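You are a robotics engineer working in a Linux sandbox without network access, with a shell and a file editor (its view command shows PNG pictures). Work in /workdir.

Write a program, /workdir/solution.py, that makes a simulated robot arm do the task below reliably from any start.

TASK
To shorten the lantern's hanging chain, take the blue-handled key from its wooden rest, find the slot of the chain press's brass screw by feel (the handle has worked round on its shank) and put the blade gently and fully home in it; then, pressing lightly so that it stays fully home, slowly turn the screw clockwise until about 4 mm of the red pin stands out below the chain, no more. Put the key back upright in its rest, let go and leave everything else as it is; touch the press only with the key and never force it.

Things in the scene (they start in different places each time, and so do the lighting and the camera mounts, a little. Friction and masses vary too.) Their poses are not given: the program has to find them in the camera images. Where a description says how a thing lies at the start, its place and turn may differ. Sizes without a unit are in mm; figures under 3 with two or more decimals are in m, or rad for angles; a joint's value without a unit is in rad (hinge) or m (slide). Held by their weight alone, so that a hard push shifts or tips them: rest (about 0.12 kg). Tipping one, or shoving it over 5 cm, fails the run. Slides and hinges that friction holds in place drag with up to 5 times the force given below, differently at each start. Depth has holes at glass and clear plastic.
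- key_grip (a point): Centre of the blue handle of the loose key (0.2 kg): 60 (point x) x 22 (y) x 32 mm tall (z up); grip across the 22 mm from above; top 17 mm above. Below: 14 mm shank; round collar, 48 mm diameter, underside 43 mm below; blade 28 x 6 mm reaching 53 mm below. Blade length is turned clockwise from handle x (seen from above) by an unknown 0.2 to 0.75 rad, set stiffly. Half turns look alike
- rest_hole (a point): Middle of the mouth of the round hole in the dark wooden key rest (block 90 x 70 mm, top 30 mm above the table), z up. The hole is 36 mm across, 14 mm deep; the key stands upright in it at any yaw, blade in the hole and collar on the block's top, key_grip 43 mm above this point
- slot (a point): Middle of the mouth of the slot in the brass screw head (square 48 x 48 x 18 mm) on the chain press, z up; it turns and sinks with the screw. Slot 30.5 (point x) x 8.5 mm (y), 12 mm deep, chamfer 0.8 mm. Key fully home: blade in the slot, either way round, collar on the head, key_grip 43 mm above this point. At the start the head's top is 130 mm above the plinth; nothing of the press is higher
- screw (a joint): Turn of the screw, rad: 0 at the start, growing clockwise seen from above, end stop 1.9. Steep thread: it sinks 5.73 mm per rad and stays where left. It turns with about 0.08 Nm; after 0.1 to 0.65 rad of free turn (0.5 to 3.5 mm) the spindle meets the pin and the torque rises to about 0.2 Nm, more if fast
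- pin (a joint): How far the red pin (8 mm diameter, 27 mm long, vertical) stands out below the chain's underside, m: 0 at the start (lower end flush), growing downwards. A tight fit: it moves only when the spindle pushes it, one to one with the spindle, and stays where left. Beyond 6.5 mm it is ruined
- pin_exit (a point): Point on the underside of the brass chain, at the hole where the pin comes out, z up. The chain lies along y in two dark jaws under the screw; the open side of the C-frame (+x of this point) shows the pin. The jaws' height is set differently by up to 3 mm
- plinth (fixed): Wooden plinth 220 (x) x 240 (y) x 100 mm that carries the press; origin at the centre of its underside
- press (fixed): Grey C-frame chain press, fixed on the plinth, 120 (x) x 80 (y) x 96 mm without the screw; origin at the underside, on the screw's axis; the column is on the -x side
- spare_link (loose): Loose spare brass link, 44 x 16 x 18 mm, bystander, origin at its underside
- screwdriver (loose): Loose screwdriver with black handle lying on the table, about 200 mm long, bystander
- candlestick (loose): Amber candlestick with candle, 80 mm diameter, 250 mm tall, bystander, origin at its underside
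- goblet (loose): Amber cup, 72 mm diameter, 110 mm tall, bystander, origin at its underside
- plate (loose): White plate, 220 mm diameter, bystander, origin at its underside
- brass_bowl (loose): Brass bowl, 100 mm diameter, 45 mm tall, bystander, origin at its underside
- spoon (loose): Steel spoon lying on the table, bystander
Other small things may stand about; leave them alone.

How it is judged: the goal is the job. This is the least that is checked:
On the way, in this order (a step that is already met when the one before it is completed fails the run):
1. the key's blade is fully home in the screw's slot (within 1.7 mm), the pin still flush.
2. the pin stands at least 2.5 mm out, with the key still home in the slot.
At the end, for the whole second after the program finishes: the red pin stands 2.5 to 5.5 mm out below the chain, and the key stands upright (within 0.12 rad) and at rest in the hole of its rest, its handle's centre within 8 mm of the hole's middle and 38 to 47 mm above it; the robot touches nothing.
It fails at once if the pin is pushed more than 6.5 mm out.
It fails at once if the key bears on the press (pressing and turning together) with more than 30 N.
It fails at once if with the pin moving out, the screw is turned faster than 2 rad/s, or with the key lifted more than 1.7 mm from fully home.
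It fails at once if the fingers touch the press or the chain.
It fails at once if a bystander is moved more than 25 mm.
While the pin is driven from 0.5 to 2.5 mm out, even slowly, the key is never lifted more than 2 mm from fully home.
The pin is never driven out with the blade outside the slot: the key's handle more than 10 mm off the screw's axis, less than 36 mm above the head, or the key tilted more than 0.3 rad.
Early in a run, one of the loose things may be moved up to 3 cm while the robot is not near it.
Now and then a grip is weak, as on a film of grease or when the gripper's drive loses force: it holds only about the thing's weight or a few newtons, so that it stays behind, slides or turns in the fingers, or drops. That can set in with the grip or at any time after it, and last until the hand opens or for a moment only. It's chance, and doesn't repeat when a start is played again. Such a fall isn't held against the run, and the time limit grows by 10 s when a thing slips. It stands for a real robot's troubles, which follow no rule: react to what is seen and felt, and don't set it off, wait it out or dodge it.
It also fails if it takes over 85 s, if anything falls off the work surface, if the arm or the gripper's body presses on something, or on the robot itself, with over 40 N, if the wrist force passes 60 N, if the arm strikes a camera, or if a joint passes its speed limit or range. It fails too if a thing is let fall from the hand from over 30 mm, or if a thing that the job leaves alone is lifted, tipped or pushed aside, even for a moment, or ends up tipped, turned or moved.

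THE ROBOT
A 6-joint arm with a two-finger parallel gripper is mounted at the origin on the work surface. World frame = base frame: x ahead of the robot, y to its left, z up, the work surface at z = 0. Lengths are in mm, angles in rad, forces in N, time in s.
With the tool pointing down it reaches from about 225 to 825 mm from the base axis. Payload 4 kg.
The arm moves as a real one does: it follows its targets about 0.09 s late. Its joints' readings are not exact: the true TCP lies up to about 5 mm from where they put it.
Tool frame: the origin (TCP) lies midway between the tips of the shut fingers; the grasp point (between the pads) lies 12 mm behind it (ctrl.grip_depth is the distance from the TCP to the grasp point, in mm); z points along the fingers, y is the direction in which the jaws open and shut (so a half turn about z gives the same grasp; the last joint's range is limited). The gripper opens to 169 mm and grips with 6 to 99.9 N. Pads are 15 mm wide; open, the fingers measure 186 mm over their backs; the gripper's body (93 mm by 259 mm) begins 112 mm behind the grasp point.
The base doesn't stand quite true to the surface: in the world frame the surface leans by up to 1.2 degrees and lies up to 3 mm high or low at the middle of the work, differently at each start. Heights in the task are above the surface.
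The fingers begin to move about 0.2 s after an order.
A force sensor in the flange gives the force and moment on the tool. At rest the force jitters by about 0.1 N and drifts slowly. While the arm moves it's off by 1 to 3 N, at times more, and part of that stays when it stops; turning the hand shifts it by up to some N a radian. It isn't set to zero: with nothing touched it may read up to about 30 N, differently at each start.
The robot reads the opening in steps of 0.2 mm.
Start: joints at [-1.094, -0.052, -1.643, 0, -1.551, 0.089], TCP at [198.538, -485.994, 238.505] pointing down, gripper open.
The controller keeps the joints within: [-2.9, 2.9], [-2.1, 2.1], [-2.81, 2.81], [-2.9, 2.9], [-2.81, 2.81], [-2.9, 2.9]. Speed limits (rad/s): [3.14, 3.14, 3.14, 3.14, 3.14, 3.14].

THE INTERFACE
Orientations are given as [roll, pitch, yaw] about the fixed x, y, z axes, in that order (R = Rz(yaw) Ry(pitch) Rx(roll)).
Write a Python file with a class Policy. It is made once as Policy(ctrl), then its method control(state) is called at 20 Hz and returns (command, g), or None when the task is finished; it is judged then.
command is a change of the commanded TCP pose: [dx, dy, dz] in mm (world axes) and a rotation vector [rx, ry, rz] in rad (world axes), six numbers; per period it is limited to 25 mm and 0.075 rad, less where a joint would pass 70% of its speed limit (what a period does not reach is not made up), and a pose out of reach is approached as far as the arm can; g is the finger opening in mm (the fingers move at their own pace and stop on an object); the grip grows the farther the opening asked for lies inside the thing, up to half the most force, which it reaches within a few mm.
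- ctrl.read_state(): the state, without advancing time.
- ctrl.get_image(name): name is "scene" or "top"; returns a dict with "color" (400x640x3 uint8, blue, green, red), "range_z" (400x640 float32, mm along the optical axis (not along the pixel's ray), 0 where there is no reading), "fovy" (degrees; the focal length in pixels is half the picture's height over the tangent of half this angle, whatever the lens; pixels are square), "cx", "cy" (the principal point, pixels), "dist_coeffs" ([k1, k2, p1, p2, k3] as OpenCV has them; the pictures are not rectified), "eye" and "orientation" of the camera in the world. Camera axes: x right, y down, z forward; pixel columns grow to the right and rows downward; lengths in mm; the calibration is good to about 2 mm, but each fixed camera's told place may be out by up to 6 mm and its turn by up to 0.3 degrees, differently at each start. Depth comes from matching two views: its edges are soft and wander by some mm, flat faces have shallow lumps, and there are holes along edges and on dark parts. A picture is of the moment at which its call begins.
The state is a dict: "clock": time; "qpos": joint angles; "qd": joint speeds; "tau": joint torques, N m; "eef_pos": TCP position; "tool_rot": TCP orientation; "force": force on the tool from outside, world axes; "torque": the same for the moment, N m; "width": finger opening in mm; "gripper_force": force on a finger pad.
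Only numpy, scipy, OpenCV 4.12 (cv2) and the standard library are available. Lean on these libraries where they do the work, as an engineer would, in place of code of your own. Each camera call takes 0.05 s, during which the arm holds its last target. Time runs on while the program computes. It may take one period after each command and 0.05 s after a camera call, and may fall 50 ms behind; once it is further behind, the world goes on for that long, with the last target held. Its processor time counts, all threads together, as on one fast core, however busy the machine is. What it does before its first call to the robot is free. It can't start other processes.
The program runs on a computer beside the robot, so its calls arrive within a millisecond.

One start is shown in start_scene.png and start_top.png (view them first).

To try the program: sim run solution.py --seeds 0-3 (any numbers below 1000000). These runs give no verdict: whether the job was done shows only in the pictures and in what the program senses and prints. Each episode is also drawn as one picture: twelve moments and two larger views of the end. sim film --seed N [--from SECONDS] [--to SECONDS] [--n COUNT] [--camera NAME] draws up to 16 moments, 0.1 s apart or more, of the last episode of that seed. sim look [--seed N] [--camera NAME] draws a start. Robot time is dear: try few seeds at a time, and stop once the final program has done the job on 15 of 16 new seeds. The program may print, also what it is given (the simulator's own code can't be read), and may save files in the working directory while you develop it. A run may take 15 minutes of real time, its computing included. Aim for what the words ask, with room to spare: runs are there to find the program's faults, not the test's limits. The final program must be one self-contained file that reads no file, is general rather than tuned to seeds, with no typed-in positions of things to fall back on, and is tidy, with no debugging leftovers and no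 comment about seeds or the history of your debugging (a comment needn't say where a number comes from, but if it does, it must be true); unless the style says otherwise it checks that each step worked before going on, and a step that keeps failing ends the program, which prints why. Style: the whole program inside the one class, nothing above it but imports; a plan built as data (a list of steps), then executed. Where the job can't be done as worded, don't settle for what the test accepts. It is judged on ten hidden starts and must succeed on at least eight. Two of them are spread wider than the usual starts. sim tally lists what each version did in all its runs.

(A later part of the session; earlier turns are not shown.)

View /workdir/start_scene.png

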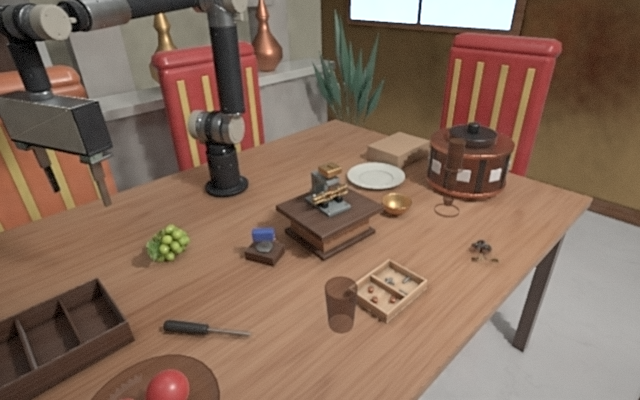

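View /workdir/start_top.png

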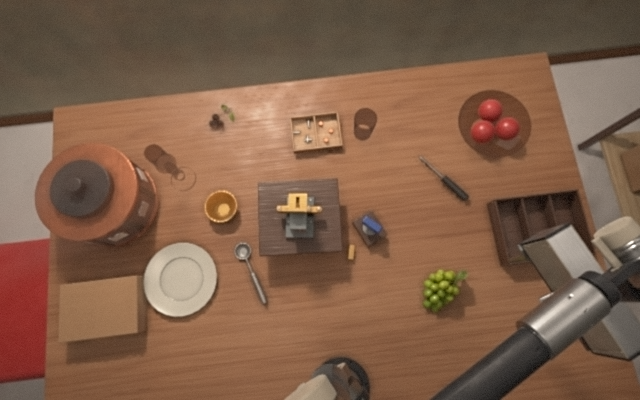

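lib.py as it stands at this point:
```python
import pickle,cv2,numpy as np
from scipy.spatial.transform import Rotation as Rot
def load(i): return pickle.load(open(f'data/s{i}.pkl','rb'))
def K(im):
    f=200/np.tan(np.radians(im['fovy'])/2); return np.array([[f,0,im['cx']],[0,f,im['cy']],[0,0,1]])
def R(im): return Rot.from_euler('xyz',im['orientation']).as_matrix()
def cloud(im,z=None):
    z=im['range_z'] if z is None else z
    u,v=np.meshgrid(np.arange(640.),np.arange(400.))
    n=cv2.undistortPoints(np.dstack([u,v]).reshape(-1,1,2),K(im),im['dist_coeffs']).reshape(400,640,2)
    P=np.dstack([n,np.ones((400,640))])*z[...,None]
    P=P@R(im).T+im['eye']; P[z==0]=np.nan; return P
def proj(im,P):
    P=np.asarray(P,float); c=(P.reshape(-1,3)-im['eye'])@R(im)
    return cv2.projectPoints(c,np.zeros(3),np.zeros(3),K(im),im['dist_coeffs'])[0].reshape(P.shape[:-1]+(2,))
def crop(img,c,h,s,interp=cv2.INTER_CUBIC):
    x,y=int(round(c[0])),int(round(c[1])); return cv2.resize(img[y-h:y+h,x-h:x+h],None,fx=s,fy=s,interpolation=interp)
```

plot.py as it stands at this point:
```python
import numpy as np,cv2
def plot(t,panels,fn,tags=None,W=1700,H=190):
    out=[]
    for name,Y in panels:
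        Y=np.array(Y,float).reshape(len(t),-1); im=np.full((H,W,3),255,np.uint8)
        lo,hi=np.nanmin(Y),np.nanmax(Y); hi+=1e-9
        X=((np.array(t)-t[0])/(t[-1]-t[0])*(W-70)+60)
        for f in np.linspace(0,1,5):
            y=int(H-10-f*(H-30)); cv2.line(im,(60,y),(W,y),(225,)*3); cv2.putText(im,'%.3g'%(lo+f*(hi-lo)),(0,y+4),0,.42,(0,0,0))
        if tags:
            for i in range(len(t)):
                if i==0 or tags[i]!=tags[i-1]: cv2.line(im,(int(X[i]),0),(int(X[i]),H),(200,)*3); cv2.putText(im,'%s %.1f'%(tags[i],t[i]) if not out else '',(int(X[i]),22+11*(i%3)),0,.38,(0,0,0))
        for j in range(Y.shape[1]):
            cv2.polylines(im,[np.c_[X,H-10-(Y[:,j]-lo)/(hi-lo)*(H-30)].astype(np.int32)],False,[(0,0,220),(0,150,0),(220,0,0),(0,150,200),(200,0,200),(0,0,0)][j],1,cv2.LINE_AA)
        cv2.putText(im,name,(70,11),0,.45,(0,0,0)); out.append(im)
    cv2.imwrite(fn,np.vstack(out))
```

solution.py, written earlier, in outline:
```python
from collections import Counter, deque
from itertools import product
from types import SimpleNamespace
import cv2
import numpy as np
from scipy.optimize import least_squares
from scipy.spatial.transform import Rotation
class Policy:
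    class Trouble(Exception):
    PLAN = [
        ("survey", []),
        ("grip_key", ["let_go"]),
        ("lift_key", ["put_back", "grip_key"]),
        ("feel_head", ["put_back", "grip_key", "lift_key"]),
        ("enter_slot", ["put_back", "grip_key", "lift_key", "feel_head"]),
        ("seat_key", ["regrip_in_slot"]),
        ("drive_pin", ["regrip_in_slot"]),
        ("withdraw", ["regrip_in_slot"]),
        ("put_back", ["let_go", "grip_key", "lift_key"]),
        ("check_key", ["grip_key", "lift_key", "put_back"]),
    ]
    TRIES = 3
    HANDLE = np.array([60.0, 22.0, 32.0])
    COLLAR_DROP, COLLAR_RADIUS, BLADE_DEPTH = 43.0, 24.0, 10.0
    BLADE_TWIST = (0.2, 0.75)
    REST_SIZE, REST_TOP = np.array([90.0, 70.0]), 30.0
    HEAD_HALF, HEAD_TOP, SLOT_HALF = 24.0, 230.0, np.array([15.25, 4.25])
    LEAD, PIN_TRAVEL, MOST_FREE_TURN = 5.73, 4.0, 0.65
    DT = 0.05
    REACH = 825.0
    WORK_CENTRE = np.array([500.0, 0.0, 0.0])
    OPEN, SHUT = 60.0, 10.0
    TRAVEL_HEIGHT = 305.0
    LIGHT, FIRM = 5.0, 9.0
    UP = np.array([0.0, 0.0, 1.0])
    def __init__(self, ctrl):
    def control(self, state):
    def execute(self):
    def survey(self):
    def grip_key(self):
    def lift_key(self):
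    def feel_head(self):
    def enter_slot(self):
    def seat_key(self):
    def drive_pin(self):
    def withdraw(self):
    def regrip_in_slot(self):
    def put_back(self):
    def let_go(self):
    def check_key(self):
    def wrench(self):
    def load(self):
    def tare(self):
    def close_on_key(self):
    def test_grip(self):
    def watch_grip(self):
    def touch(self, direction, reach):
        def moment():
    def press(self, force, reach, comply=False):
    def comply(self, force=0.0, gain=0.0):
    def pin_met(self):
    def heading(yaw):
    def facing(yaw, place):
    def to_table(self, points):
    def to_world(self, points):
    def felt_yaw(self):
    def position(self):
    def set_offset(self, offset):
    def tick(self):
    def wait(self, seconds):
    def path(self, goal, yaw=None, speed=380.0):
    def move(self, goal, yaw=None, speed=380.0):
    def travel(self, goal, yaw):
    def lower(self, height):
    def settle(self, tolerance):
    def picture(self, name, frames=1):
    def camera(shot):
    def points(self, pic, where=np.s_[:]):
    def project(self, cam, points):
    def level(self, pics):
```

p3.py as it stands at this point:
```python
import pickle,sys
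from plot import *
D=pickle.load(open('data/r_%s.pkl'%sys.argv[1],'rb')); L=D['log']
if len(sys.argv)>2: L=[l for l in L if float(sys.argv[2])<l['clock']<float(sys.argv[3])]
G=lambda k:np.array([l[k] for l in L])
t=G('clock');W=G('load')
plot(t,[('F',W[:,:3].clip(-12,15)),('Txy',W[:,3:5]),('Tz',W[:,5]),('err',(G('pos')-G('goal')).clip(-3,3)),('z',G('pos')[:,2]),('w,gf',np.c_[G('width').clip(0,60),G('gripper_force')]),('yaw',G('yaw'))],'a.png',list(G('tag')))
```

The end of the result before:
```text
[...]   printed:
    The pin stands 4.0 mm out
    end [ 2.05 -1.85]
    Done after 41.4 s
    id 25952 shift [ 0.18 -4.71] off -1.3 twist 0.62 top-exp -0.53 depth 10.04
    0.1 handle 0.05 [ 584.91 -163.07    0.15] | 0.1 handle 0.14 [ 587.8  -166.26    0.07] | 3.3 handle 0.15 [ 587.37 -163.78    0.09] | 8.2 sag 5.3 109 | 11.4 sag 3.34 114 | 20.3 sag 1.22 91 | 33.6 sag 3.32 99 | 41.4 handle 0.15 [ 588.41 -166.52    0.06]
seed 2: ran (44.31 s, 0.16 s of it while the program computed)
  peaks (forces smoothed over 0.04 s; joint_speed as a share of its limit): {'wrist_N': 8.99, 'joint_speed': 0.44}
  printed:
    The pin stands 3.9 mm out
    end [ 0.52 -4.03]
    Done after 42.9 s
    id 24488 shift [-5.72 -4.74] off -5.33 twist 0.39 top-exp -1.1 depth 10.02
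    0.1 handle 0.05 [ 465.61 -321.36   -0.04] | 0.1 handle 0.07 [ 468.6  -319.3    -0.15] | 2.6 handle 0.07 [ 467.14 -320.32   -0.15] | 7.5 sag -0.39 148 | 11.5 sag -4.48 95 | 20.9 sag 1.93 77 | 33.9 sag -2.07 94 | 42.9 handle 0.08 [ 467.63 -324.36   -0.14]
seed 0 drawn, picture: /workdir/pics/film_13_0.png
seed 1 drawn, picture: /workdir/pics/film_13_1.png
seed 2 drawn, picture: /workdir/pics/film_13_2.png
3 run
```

```bash
cd /workdir; python3 p3.py 25952 18 42; cp a.png b.png; python3 p3.py 24488 18 36
cat > p4.py <<'E'
import pickle,sys
from lib import *
rows=[]
for k in sys.argv[1:]:
    D=pickle.load(open('data/r_%s.pkl'%k,'rb')); r=[]
    for step,name,st,col,dep in D['pics'][2:]:
        if name!='scene': continue
        c=D['cams'][name]; p=(st['eef_pos']-[0,0,20]-c.eye)@c.turn; uv=(c.matrix@p)[:2]/p[2]
        im=crop(col,uv,35,3); cv2.putText(im,'%s %.1f'%(step,st['clock']),(2,12),0,.45,(255,255,255)); r.append(im)
    while len(r)%8: r.append(r[0]*0)
    rows+=[np.hstack(r[i:i+8]) for i in range(0,len(r),8)]
cv2.imwrite('c.png',np.vstack(rows))
E
python3 p4.py 25700 25952 24488
```

View /workdir/b.png

View /workdir/a.png

View /workdir/c.png

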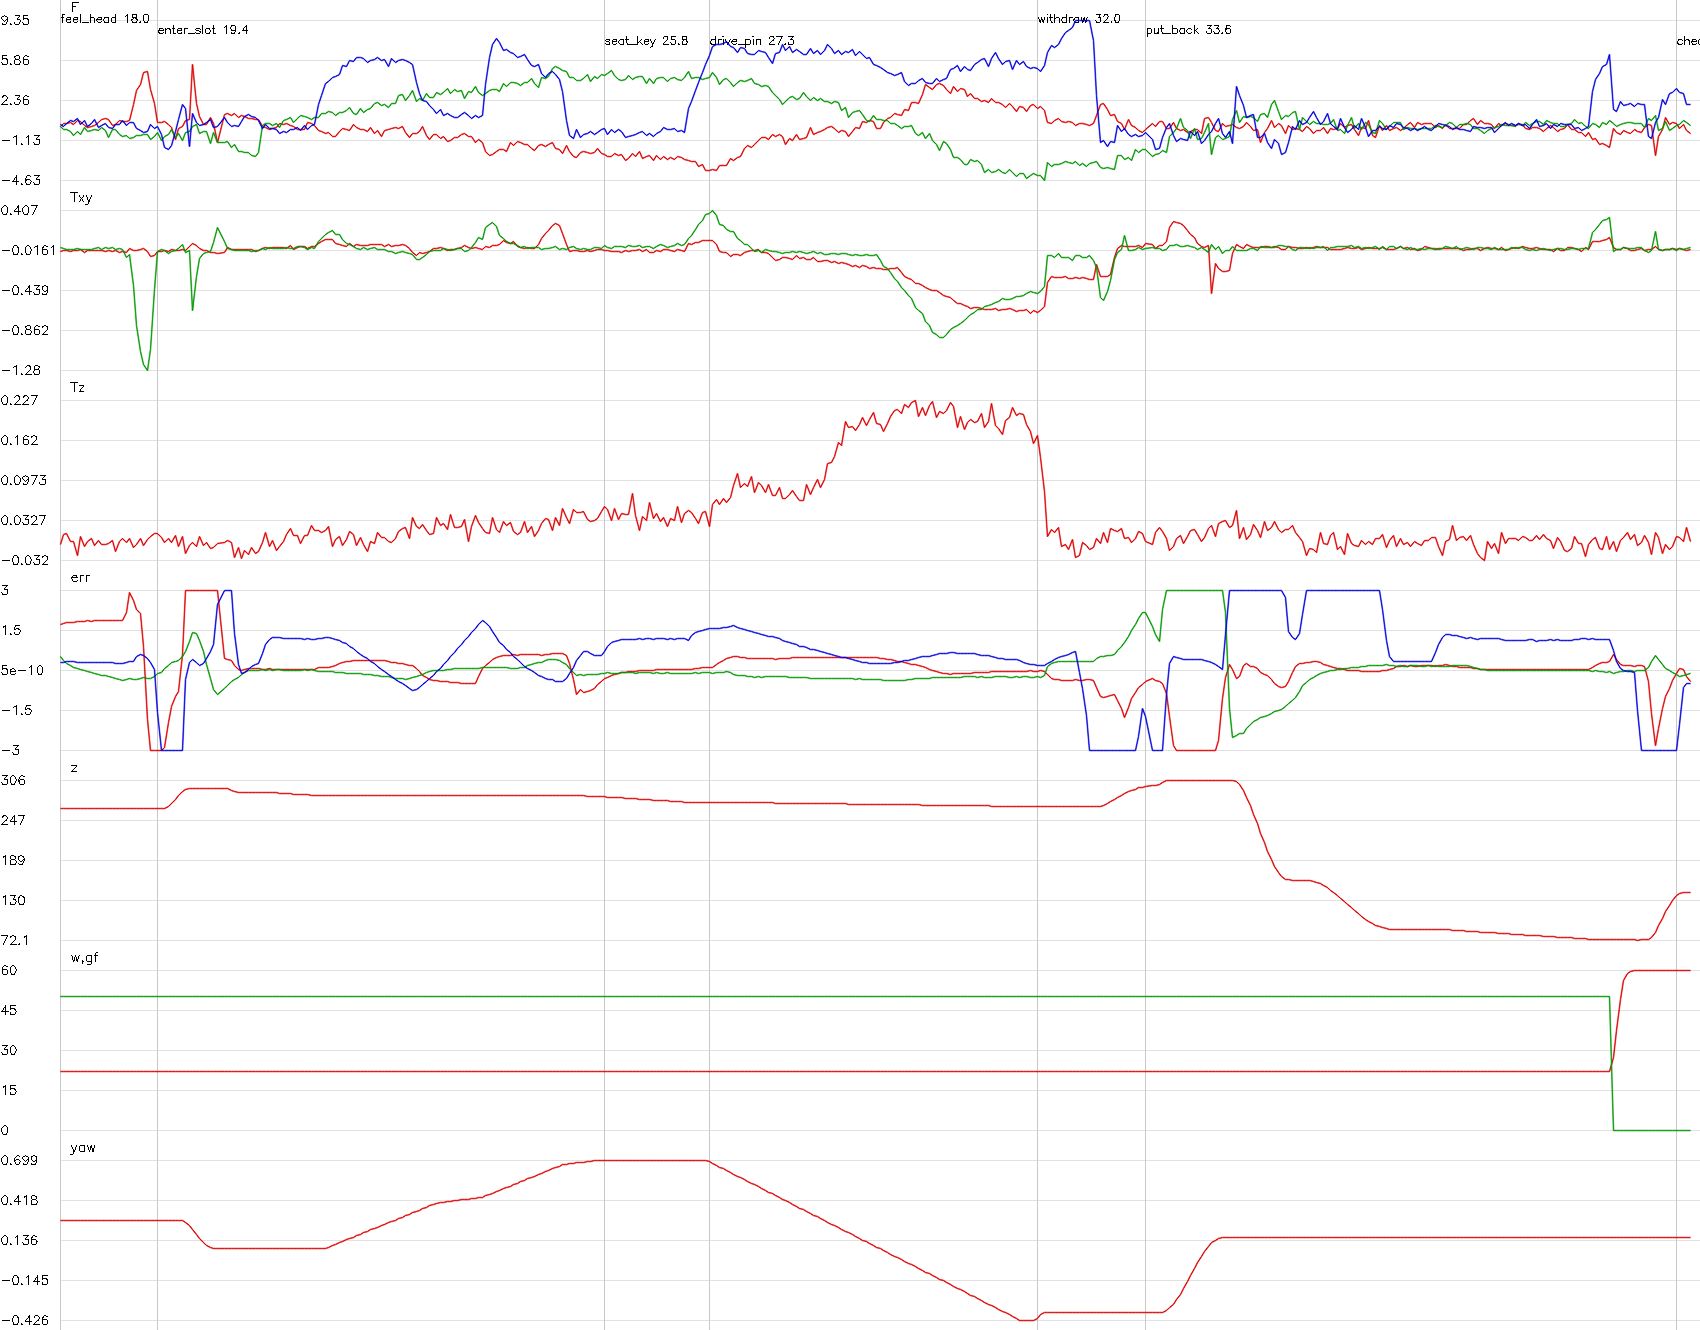

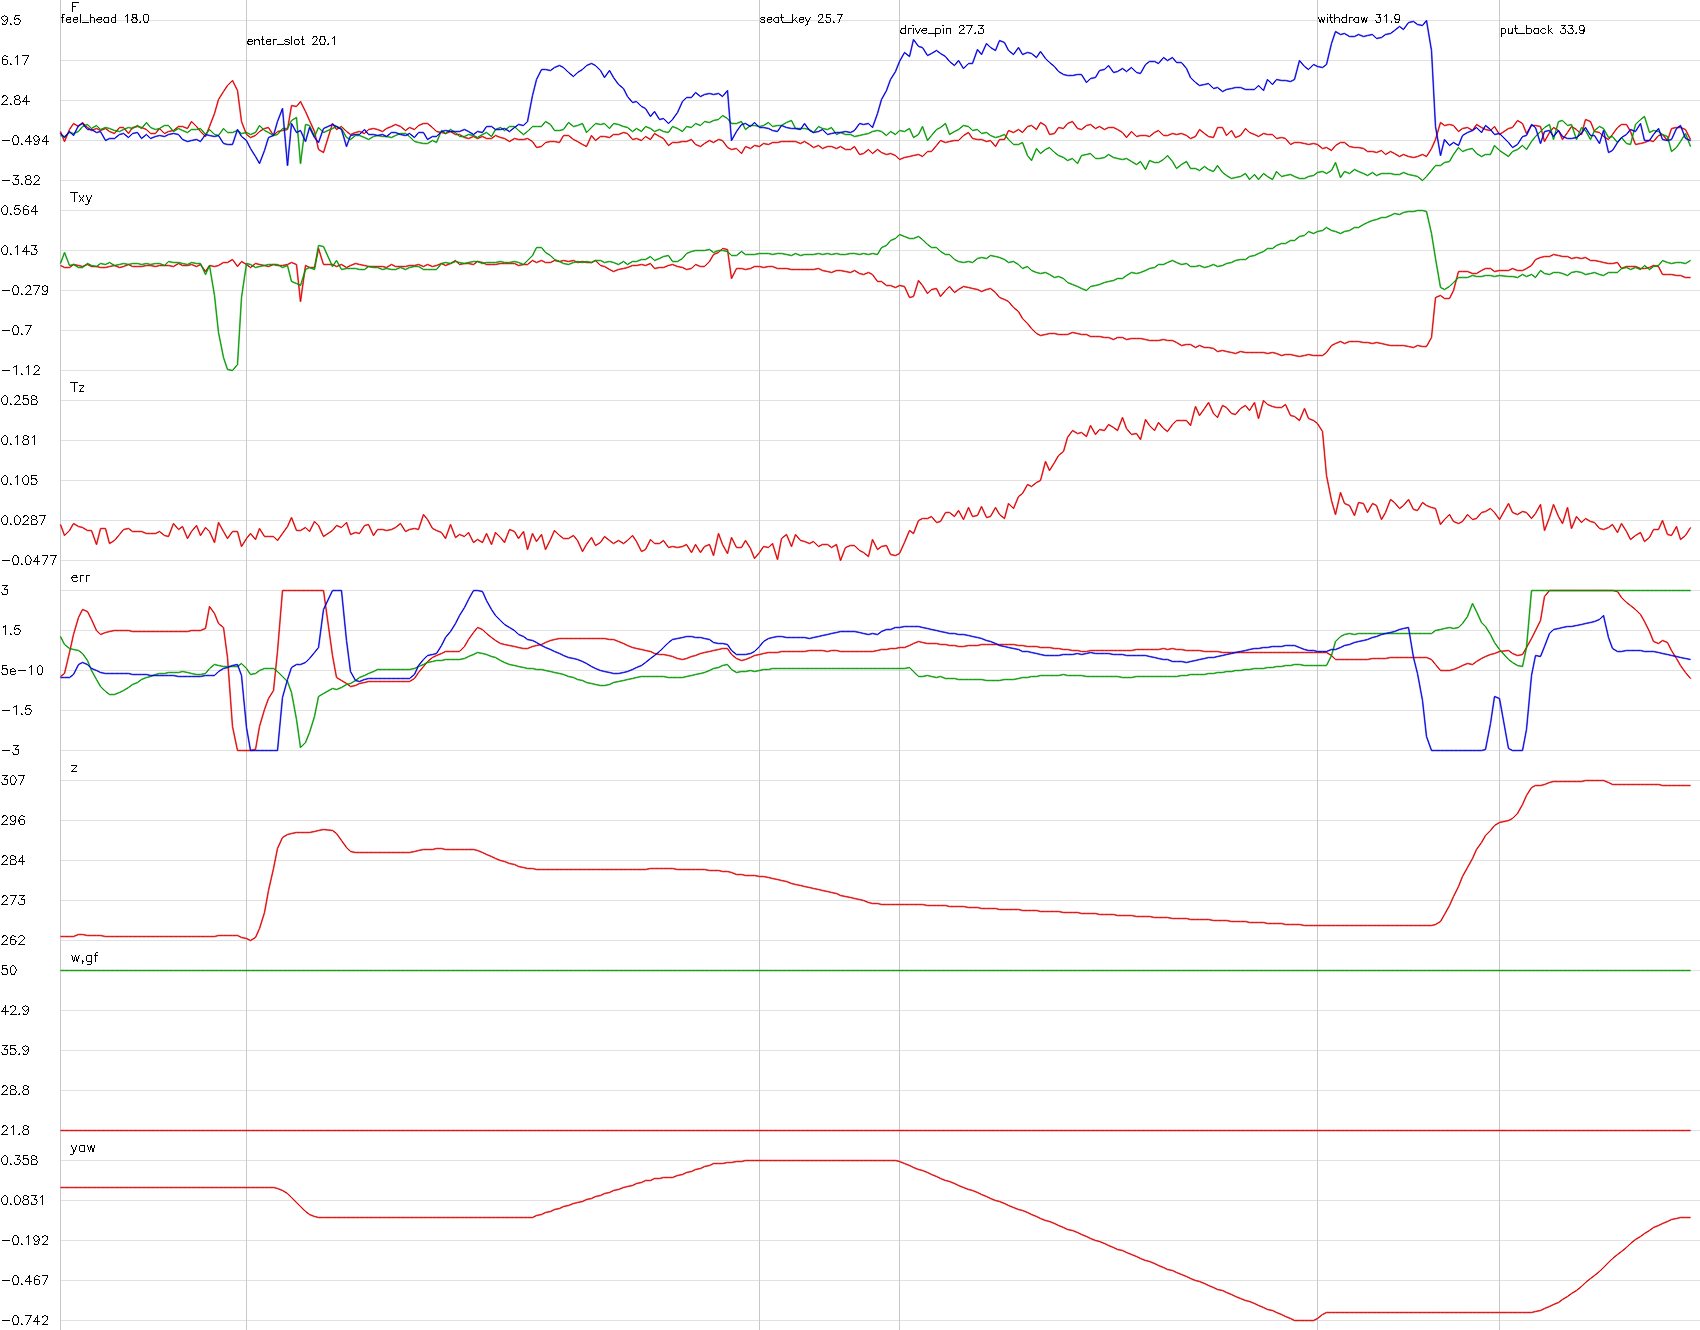

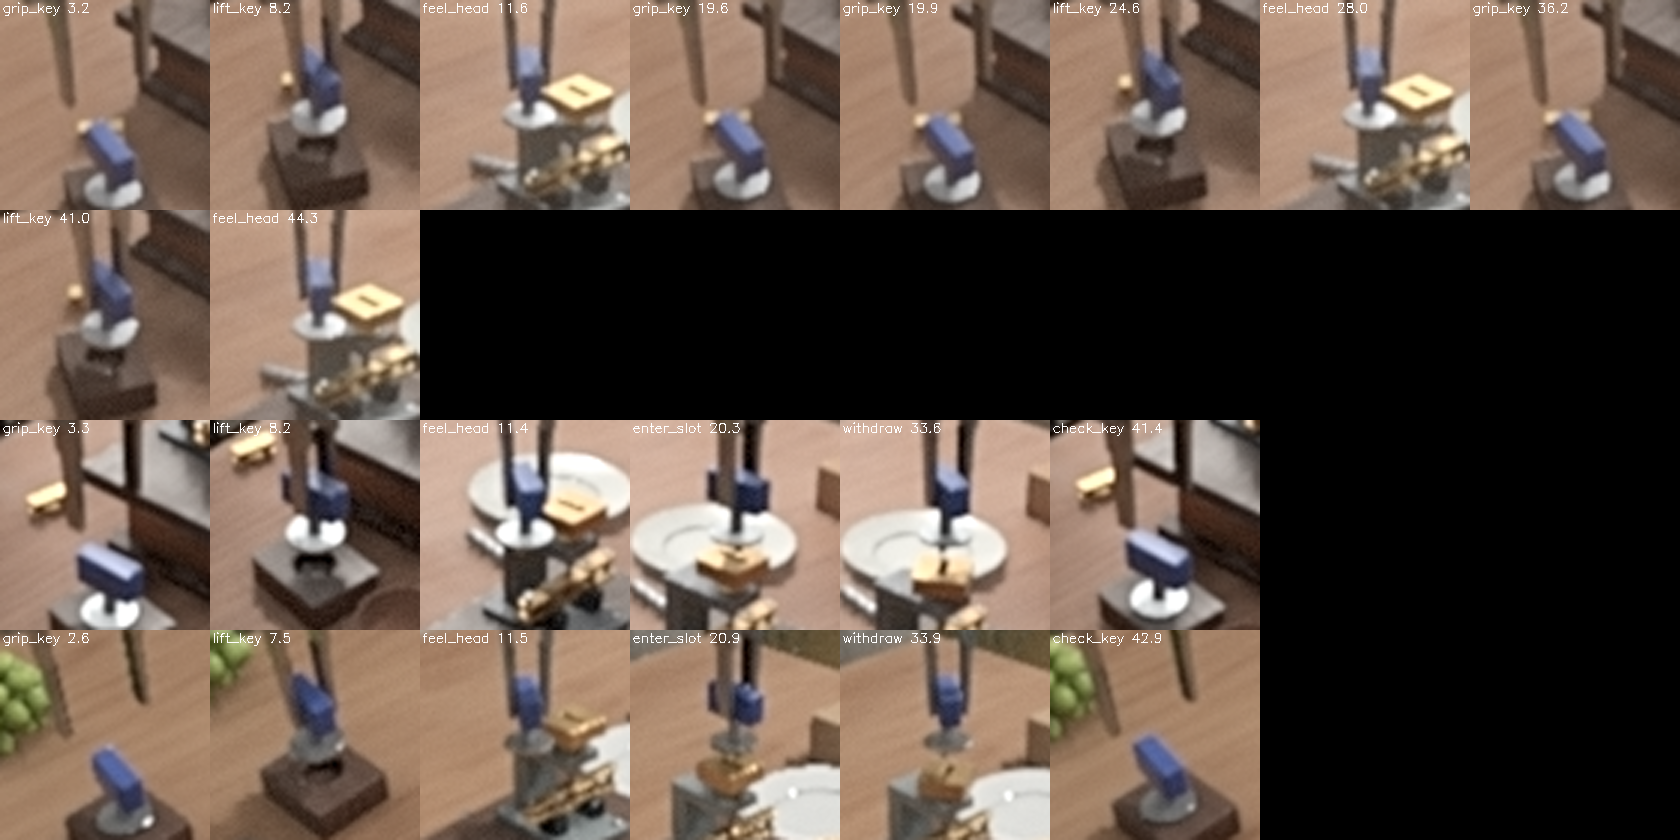

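```bash
cd /workdir; cat > v6.py <<'E'
import pickle,sys
from lib import *
from solution import *
np.set_printoptions(precision=2,suppress=True,linewidth=200)
def hull_d(s,cam,pts,pixels):
    image=s.project(cam,pts); hull=image[cv2.convexHull(image.astype(np.float32),returnPoints=False)[:,0]]
    e=np.roll(hull,-1,0)-hull; n=e[:,::-1]*[1,-1]/np.linalg.norm(e,axis=1)[:,None]
    return (pixels@n.T-(hull*n).sum(1)).max(1)
C=np.array(list(product((-1,1),repeat=3)))
ims=[]
for k in sys.argv[1:]:
    D=pickle.load(open('data/r_%s.pkl'%k,'rb')); s=Policy.__new__(Policy); s.__dict__.update(D['attrs']); s.lean=D['lean']; s.origin=D['origin']
    for step,name,st,col,dep in D['pics'][2:]:
        if st['width']>30 or name!='scene': continue
        cam=D['cams'][name]; R=Rotation.from_euler('xyz',st['tool_rot']); yaw=st['tool_rot'][2]; Y=Rotation.from_euler('z',yaw)
        pad=s.to_table(st['eef_pos']+R.apply([0,0,-11.5]))-np.r_[s.robot_shift,0]
        mid=s.project(cam,pad)[0]; px=(np.round(mid)+np.array(list(product(range(-20,21),repeat=2)))).astype(int)
        b,g,r=col[px[:,1],px[:,0]].astype(float).T
        am=(b-r)/(b+r+20); seen=np.clip((am+0.03)/0.15,0,1)
        side=np.sign(Y.apply([0,1,0])@(cam.eye-pad))
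        fin=hull_d(s,cam,Y.apply(C*[8,5,50]+[0,16*side,38])+pad,px)>0.5
        def model(q):
            T=Y*Rotation.from_euler('y',q[2]); return np.clip(.5-(hull_d(s,cam,T.apply(C*[29,10,15])+pad+Y.apply([q[0],q[3],q[1]]),px)+.4)/2,0,1)
        def res(q): return np.r_[(model(q)-seen)*fin,q[3]/3,q[0]/8,q[2]/.3]
        f=least_squares(res,[1,1,0,0],x_scale=[1,1,.03,1],max_nfev=20)
        print(k,step,round(yaw,2),f.x,round(2*f.cost/seen.sum(),2),round(seen.sum()),'off',round(s.offset,1))
        ims.append(np.vstack([cv2.resize(x.astype(np.uint8),None,fx=4,fy=4,interpolation=0) for x in (col[px[:,1],px[:,0]].reshape(41,41,3).transpose(1,0,2),np.dstack([seen,model(f.x),~fin*.5]).reshape(41,41,3).transpose(1,0,2)*255)]))
while len(ims)%10: ims.append(ims[0]*0)
cv2.imwrite('c.png',np.vstack([np.hstack(ims[i:i+10]) for i in range(0,len(ims),10)]))
E
python3 v6.py 25700 25952 24488
cat > p5.py <<'E'
import pickle,sys
from plot import *
o=[]
for k in sys.argv[1:]:
    D=pickle.load(open('data/r_%s.pkl'%k,'rb')); L=[l for l in D['log'] if l['tag']=='drive_pin']
    if not L: continue
    G=lambda k:np.array([l[k] for l in L]); th=G('tool_rot')[0,2]-G('tool_rot')[:,2]; z=G('pos')[0,2]-G('pos')[:,2]
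    tags=['%.1f'%(np.floor(t*10)/10) for t in th]
    plot(th,[(k+' Tz',G('load')[:,5]),('lag mm',th*5.73-z),('Fz',G('load')[:,2])],'t.png',tags,W=560,H=130); o.append(cv2.imread('t.png'))
while len(o)%3:o.append(o[0]*0)
cv2.imwrite('a.png',np.vstack([np.hstack(o[i:i+3]) for i in range(0,len(o),3)]))
E
python3 p5.py 25952 24488
```

View /workdir/c.png

View /workdir/a.png

```text
25700 lift_key -0.18 [-2.7  -0.22 -0.16 -0.44] 0.11 149 off 0.0
25700 feel_head -0.65 [-0.87  5.48 -0.33  0.01] 0.22 92 off 0.0
25700 lift_key -0.15 [-2.02 -0.58 -0.14 -0.29] 0.09 159 off 0.0
25700 feel_head -0.65 [-0.66  5.19 -0.35 -0.13] 0.24 89 off 0.0
25700 lift_key -0.15 [-1.05 -0.75 -0.14  0.01] 0.11 159 off 0.0
25700 feel_head -0.65 [-0.81  2.94 -0.33 -0.  ] 0.26 89 off 0.0
25952 lift_key 0.15 [-0.44  1.37  0.45  1.36] 0.13 195 off -1.3
25952 feel_head -0.52 [-5.   -1.77  0.02 -2.68] 0.1 248 off -1.3
25952 enter_slot 0.09 [-1.51 -0.25  0.    2.09] 0.39 162 off -1.3
25952 withdraw -0.37 [-7.84 -1.15 -0.02 -1.34] 0.09 192 off -1.3
24488 lift_key -0.04 [-10.07  -1.24  -0.07  -3.04] 0.08 196 off -5.3
24488 feel_head -0.64 [-4.46  1.51 -0.07 -4.36] 0.06 132 off -5.3
24488 enter_slot -0.02 [-5.05 -1.89 -0.37  0.7 ] 0.44 102 off -5.3
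24488 withdraw -0.69 [-3.77  3.21 -0.12 -4.42] 0.06 122 off -5.3
```

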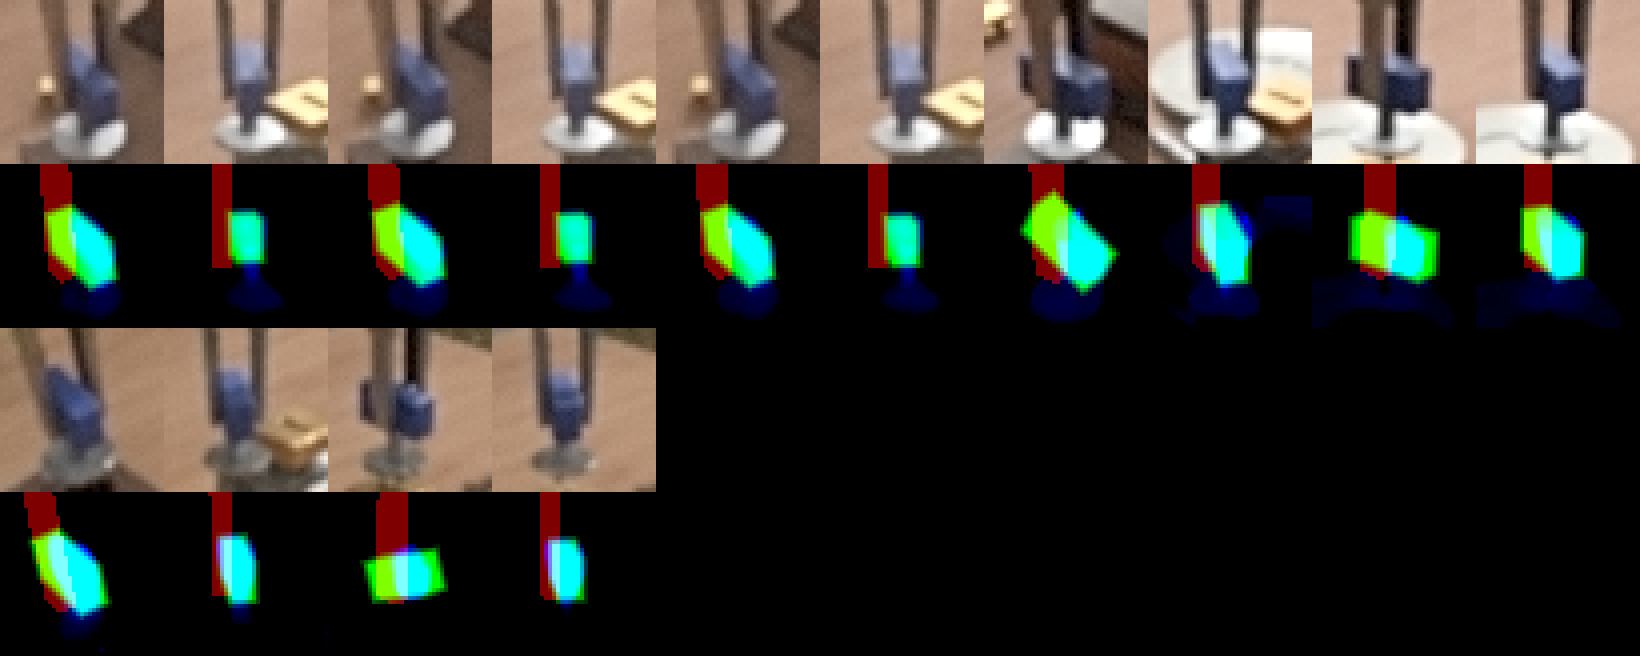

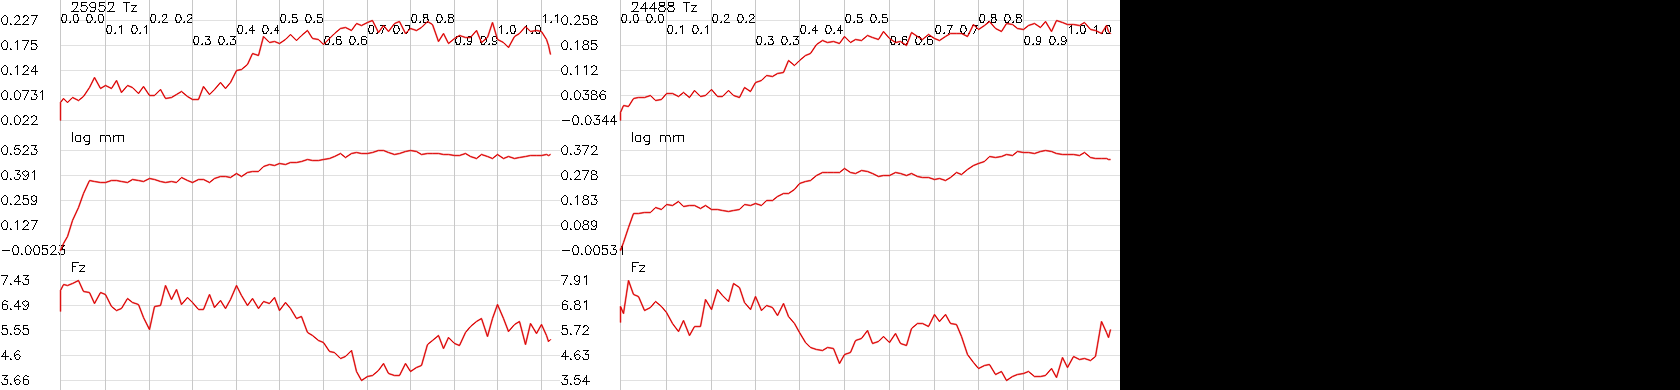

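```bash
cd /workdir; cat > v7.py <<'E'
import pickle,sys
from lib import *
from solution import *
np.set_printoptions(precision=1,suppress=True,linewidth=200)
ims=[]
for k in sys.argv[1:]:
    D=pickle.load(open('data/r_%s.pkl'%k,'rb')); s=Policy.__new__(Policy); s.__dict__.update(D['attrs']); s.lean=D['lean']; s.origin=D['origin']
    for step,name,st,col,dep in D['pics'][2:]:
        if st['width']>30 or name!='scene': continue
        cam=D['cams'][name]; R=Rotation.from_euler('xyz',st['tool_rot']); yaw=st['tool_rot'][2]; Y=Rotation.from_euler('z',yaw)
        pad=s.to_table(st['eef_pos']+R.apply([s.offset,0,-11.5]))-np.r_[s.robot_shift,0]
        pic=SimpleNamespace(cam=cam,color=col.astype(np.float32),depth=dep)
        p=(s.points(pic)-pad).reshape(-1,3); p=p[(abs(p[:,:2]).max(1)<60)&(abs(p[:,2]+30)<60)]
        c=np.array([0,0,-40.])
        for _ in range(6):
            m=(np.linalg.norm(p[:,:2]-c[:2],axis=1)<30)&(abs(p[:,2]-c[2])<8); c=p[m].mean(0)
        print(k,step,round(yaw,2),c,m.sum())
        im=np.full((480,240,3),255,np.uint8); v=(cam.eye-pad)[:2]; v/=np.linalg.norm(v)
        for q,mm in zip(p,m):
            a=q[:2]@v; b=q[1]*v[0]-q[0]*v[1]
            cv2.circle(im,(int(120+2*a),int(60-2*q[2])),1,(0,0,255*int(mm)),-1); cv2.circle(im,(int(120+2*b),int(300-2*q[2])),1,(0,0,255*int(mm)),-1)
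        ims.append(im)
while len(ims)%7: ims.append(ims[0]*0)
cv2.imwrite('c.png',np.vstack([np.hstack(ims[i:i+7]) for i in range(0,len(ims),7)]))
E
python3 v7.py 25700 25952 24488
```

View /workdir/c.png

```text
25700 lift_key -0.18 [  7.7  -9.  -39.4] 95
25700 feel_head -0.65 [  7.8  21.4 -37.5] 112
25700 lift_key -0.15 [  9.5  -9.  -41.5] 102
25700 feel_head -0.65 [  8.4   7.8 -37.7] 69
25700 lift_key -0.15 [ 10.4  -8.2 -42. ] 103
25700 feel_head -0.65 [  9.9  22.6 -38. ] 112
25952 lift_key 0.15 [  6.9  -7.9 -40.8] 104
25952 feel_head -0.52 [  3.5  12.2 -37.7] 132
25952 enter_slot 0.09 [  2.5  -7.8 -37.6] 71
25952 withdraw -0.37 [  0.3  -3.7 -37.2] 54
24488 lift_key -0.04 [  5.1  -9.4 -40.5] 105
24488 feel_head -0.64 [  1.   13.2 -36.3] 118
24488 enter_slot -0.02 [ -1.8  -6.3 -39.1] 40
24488 withdraw -0.69 [ -5.2   1.4 -39.3] 36
```

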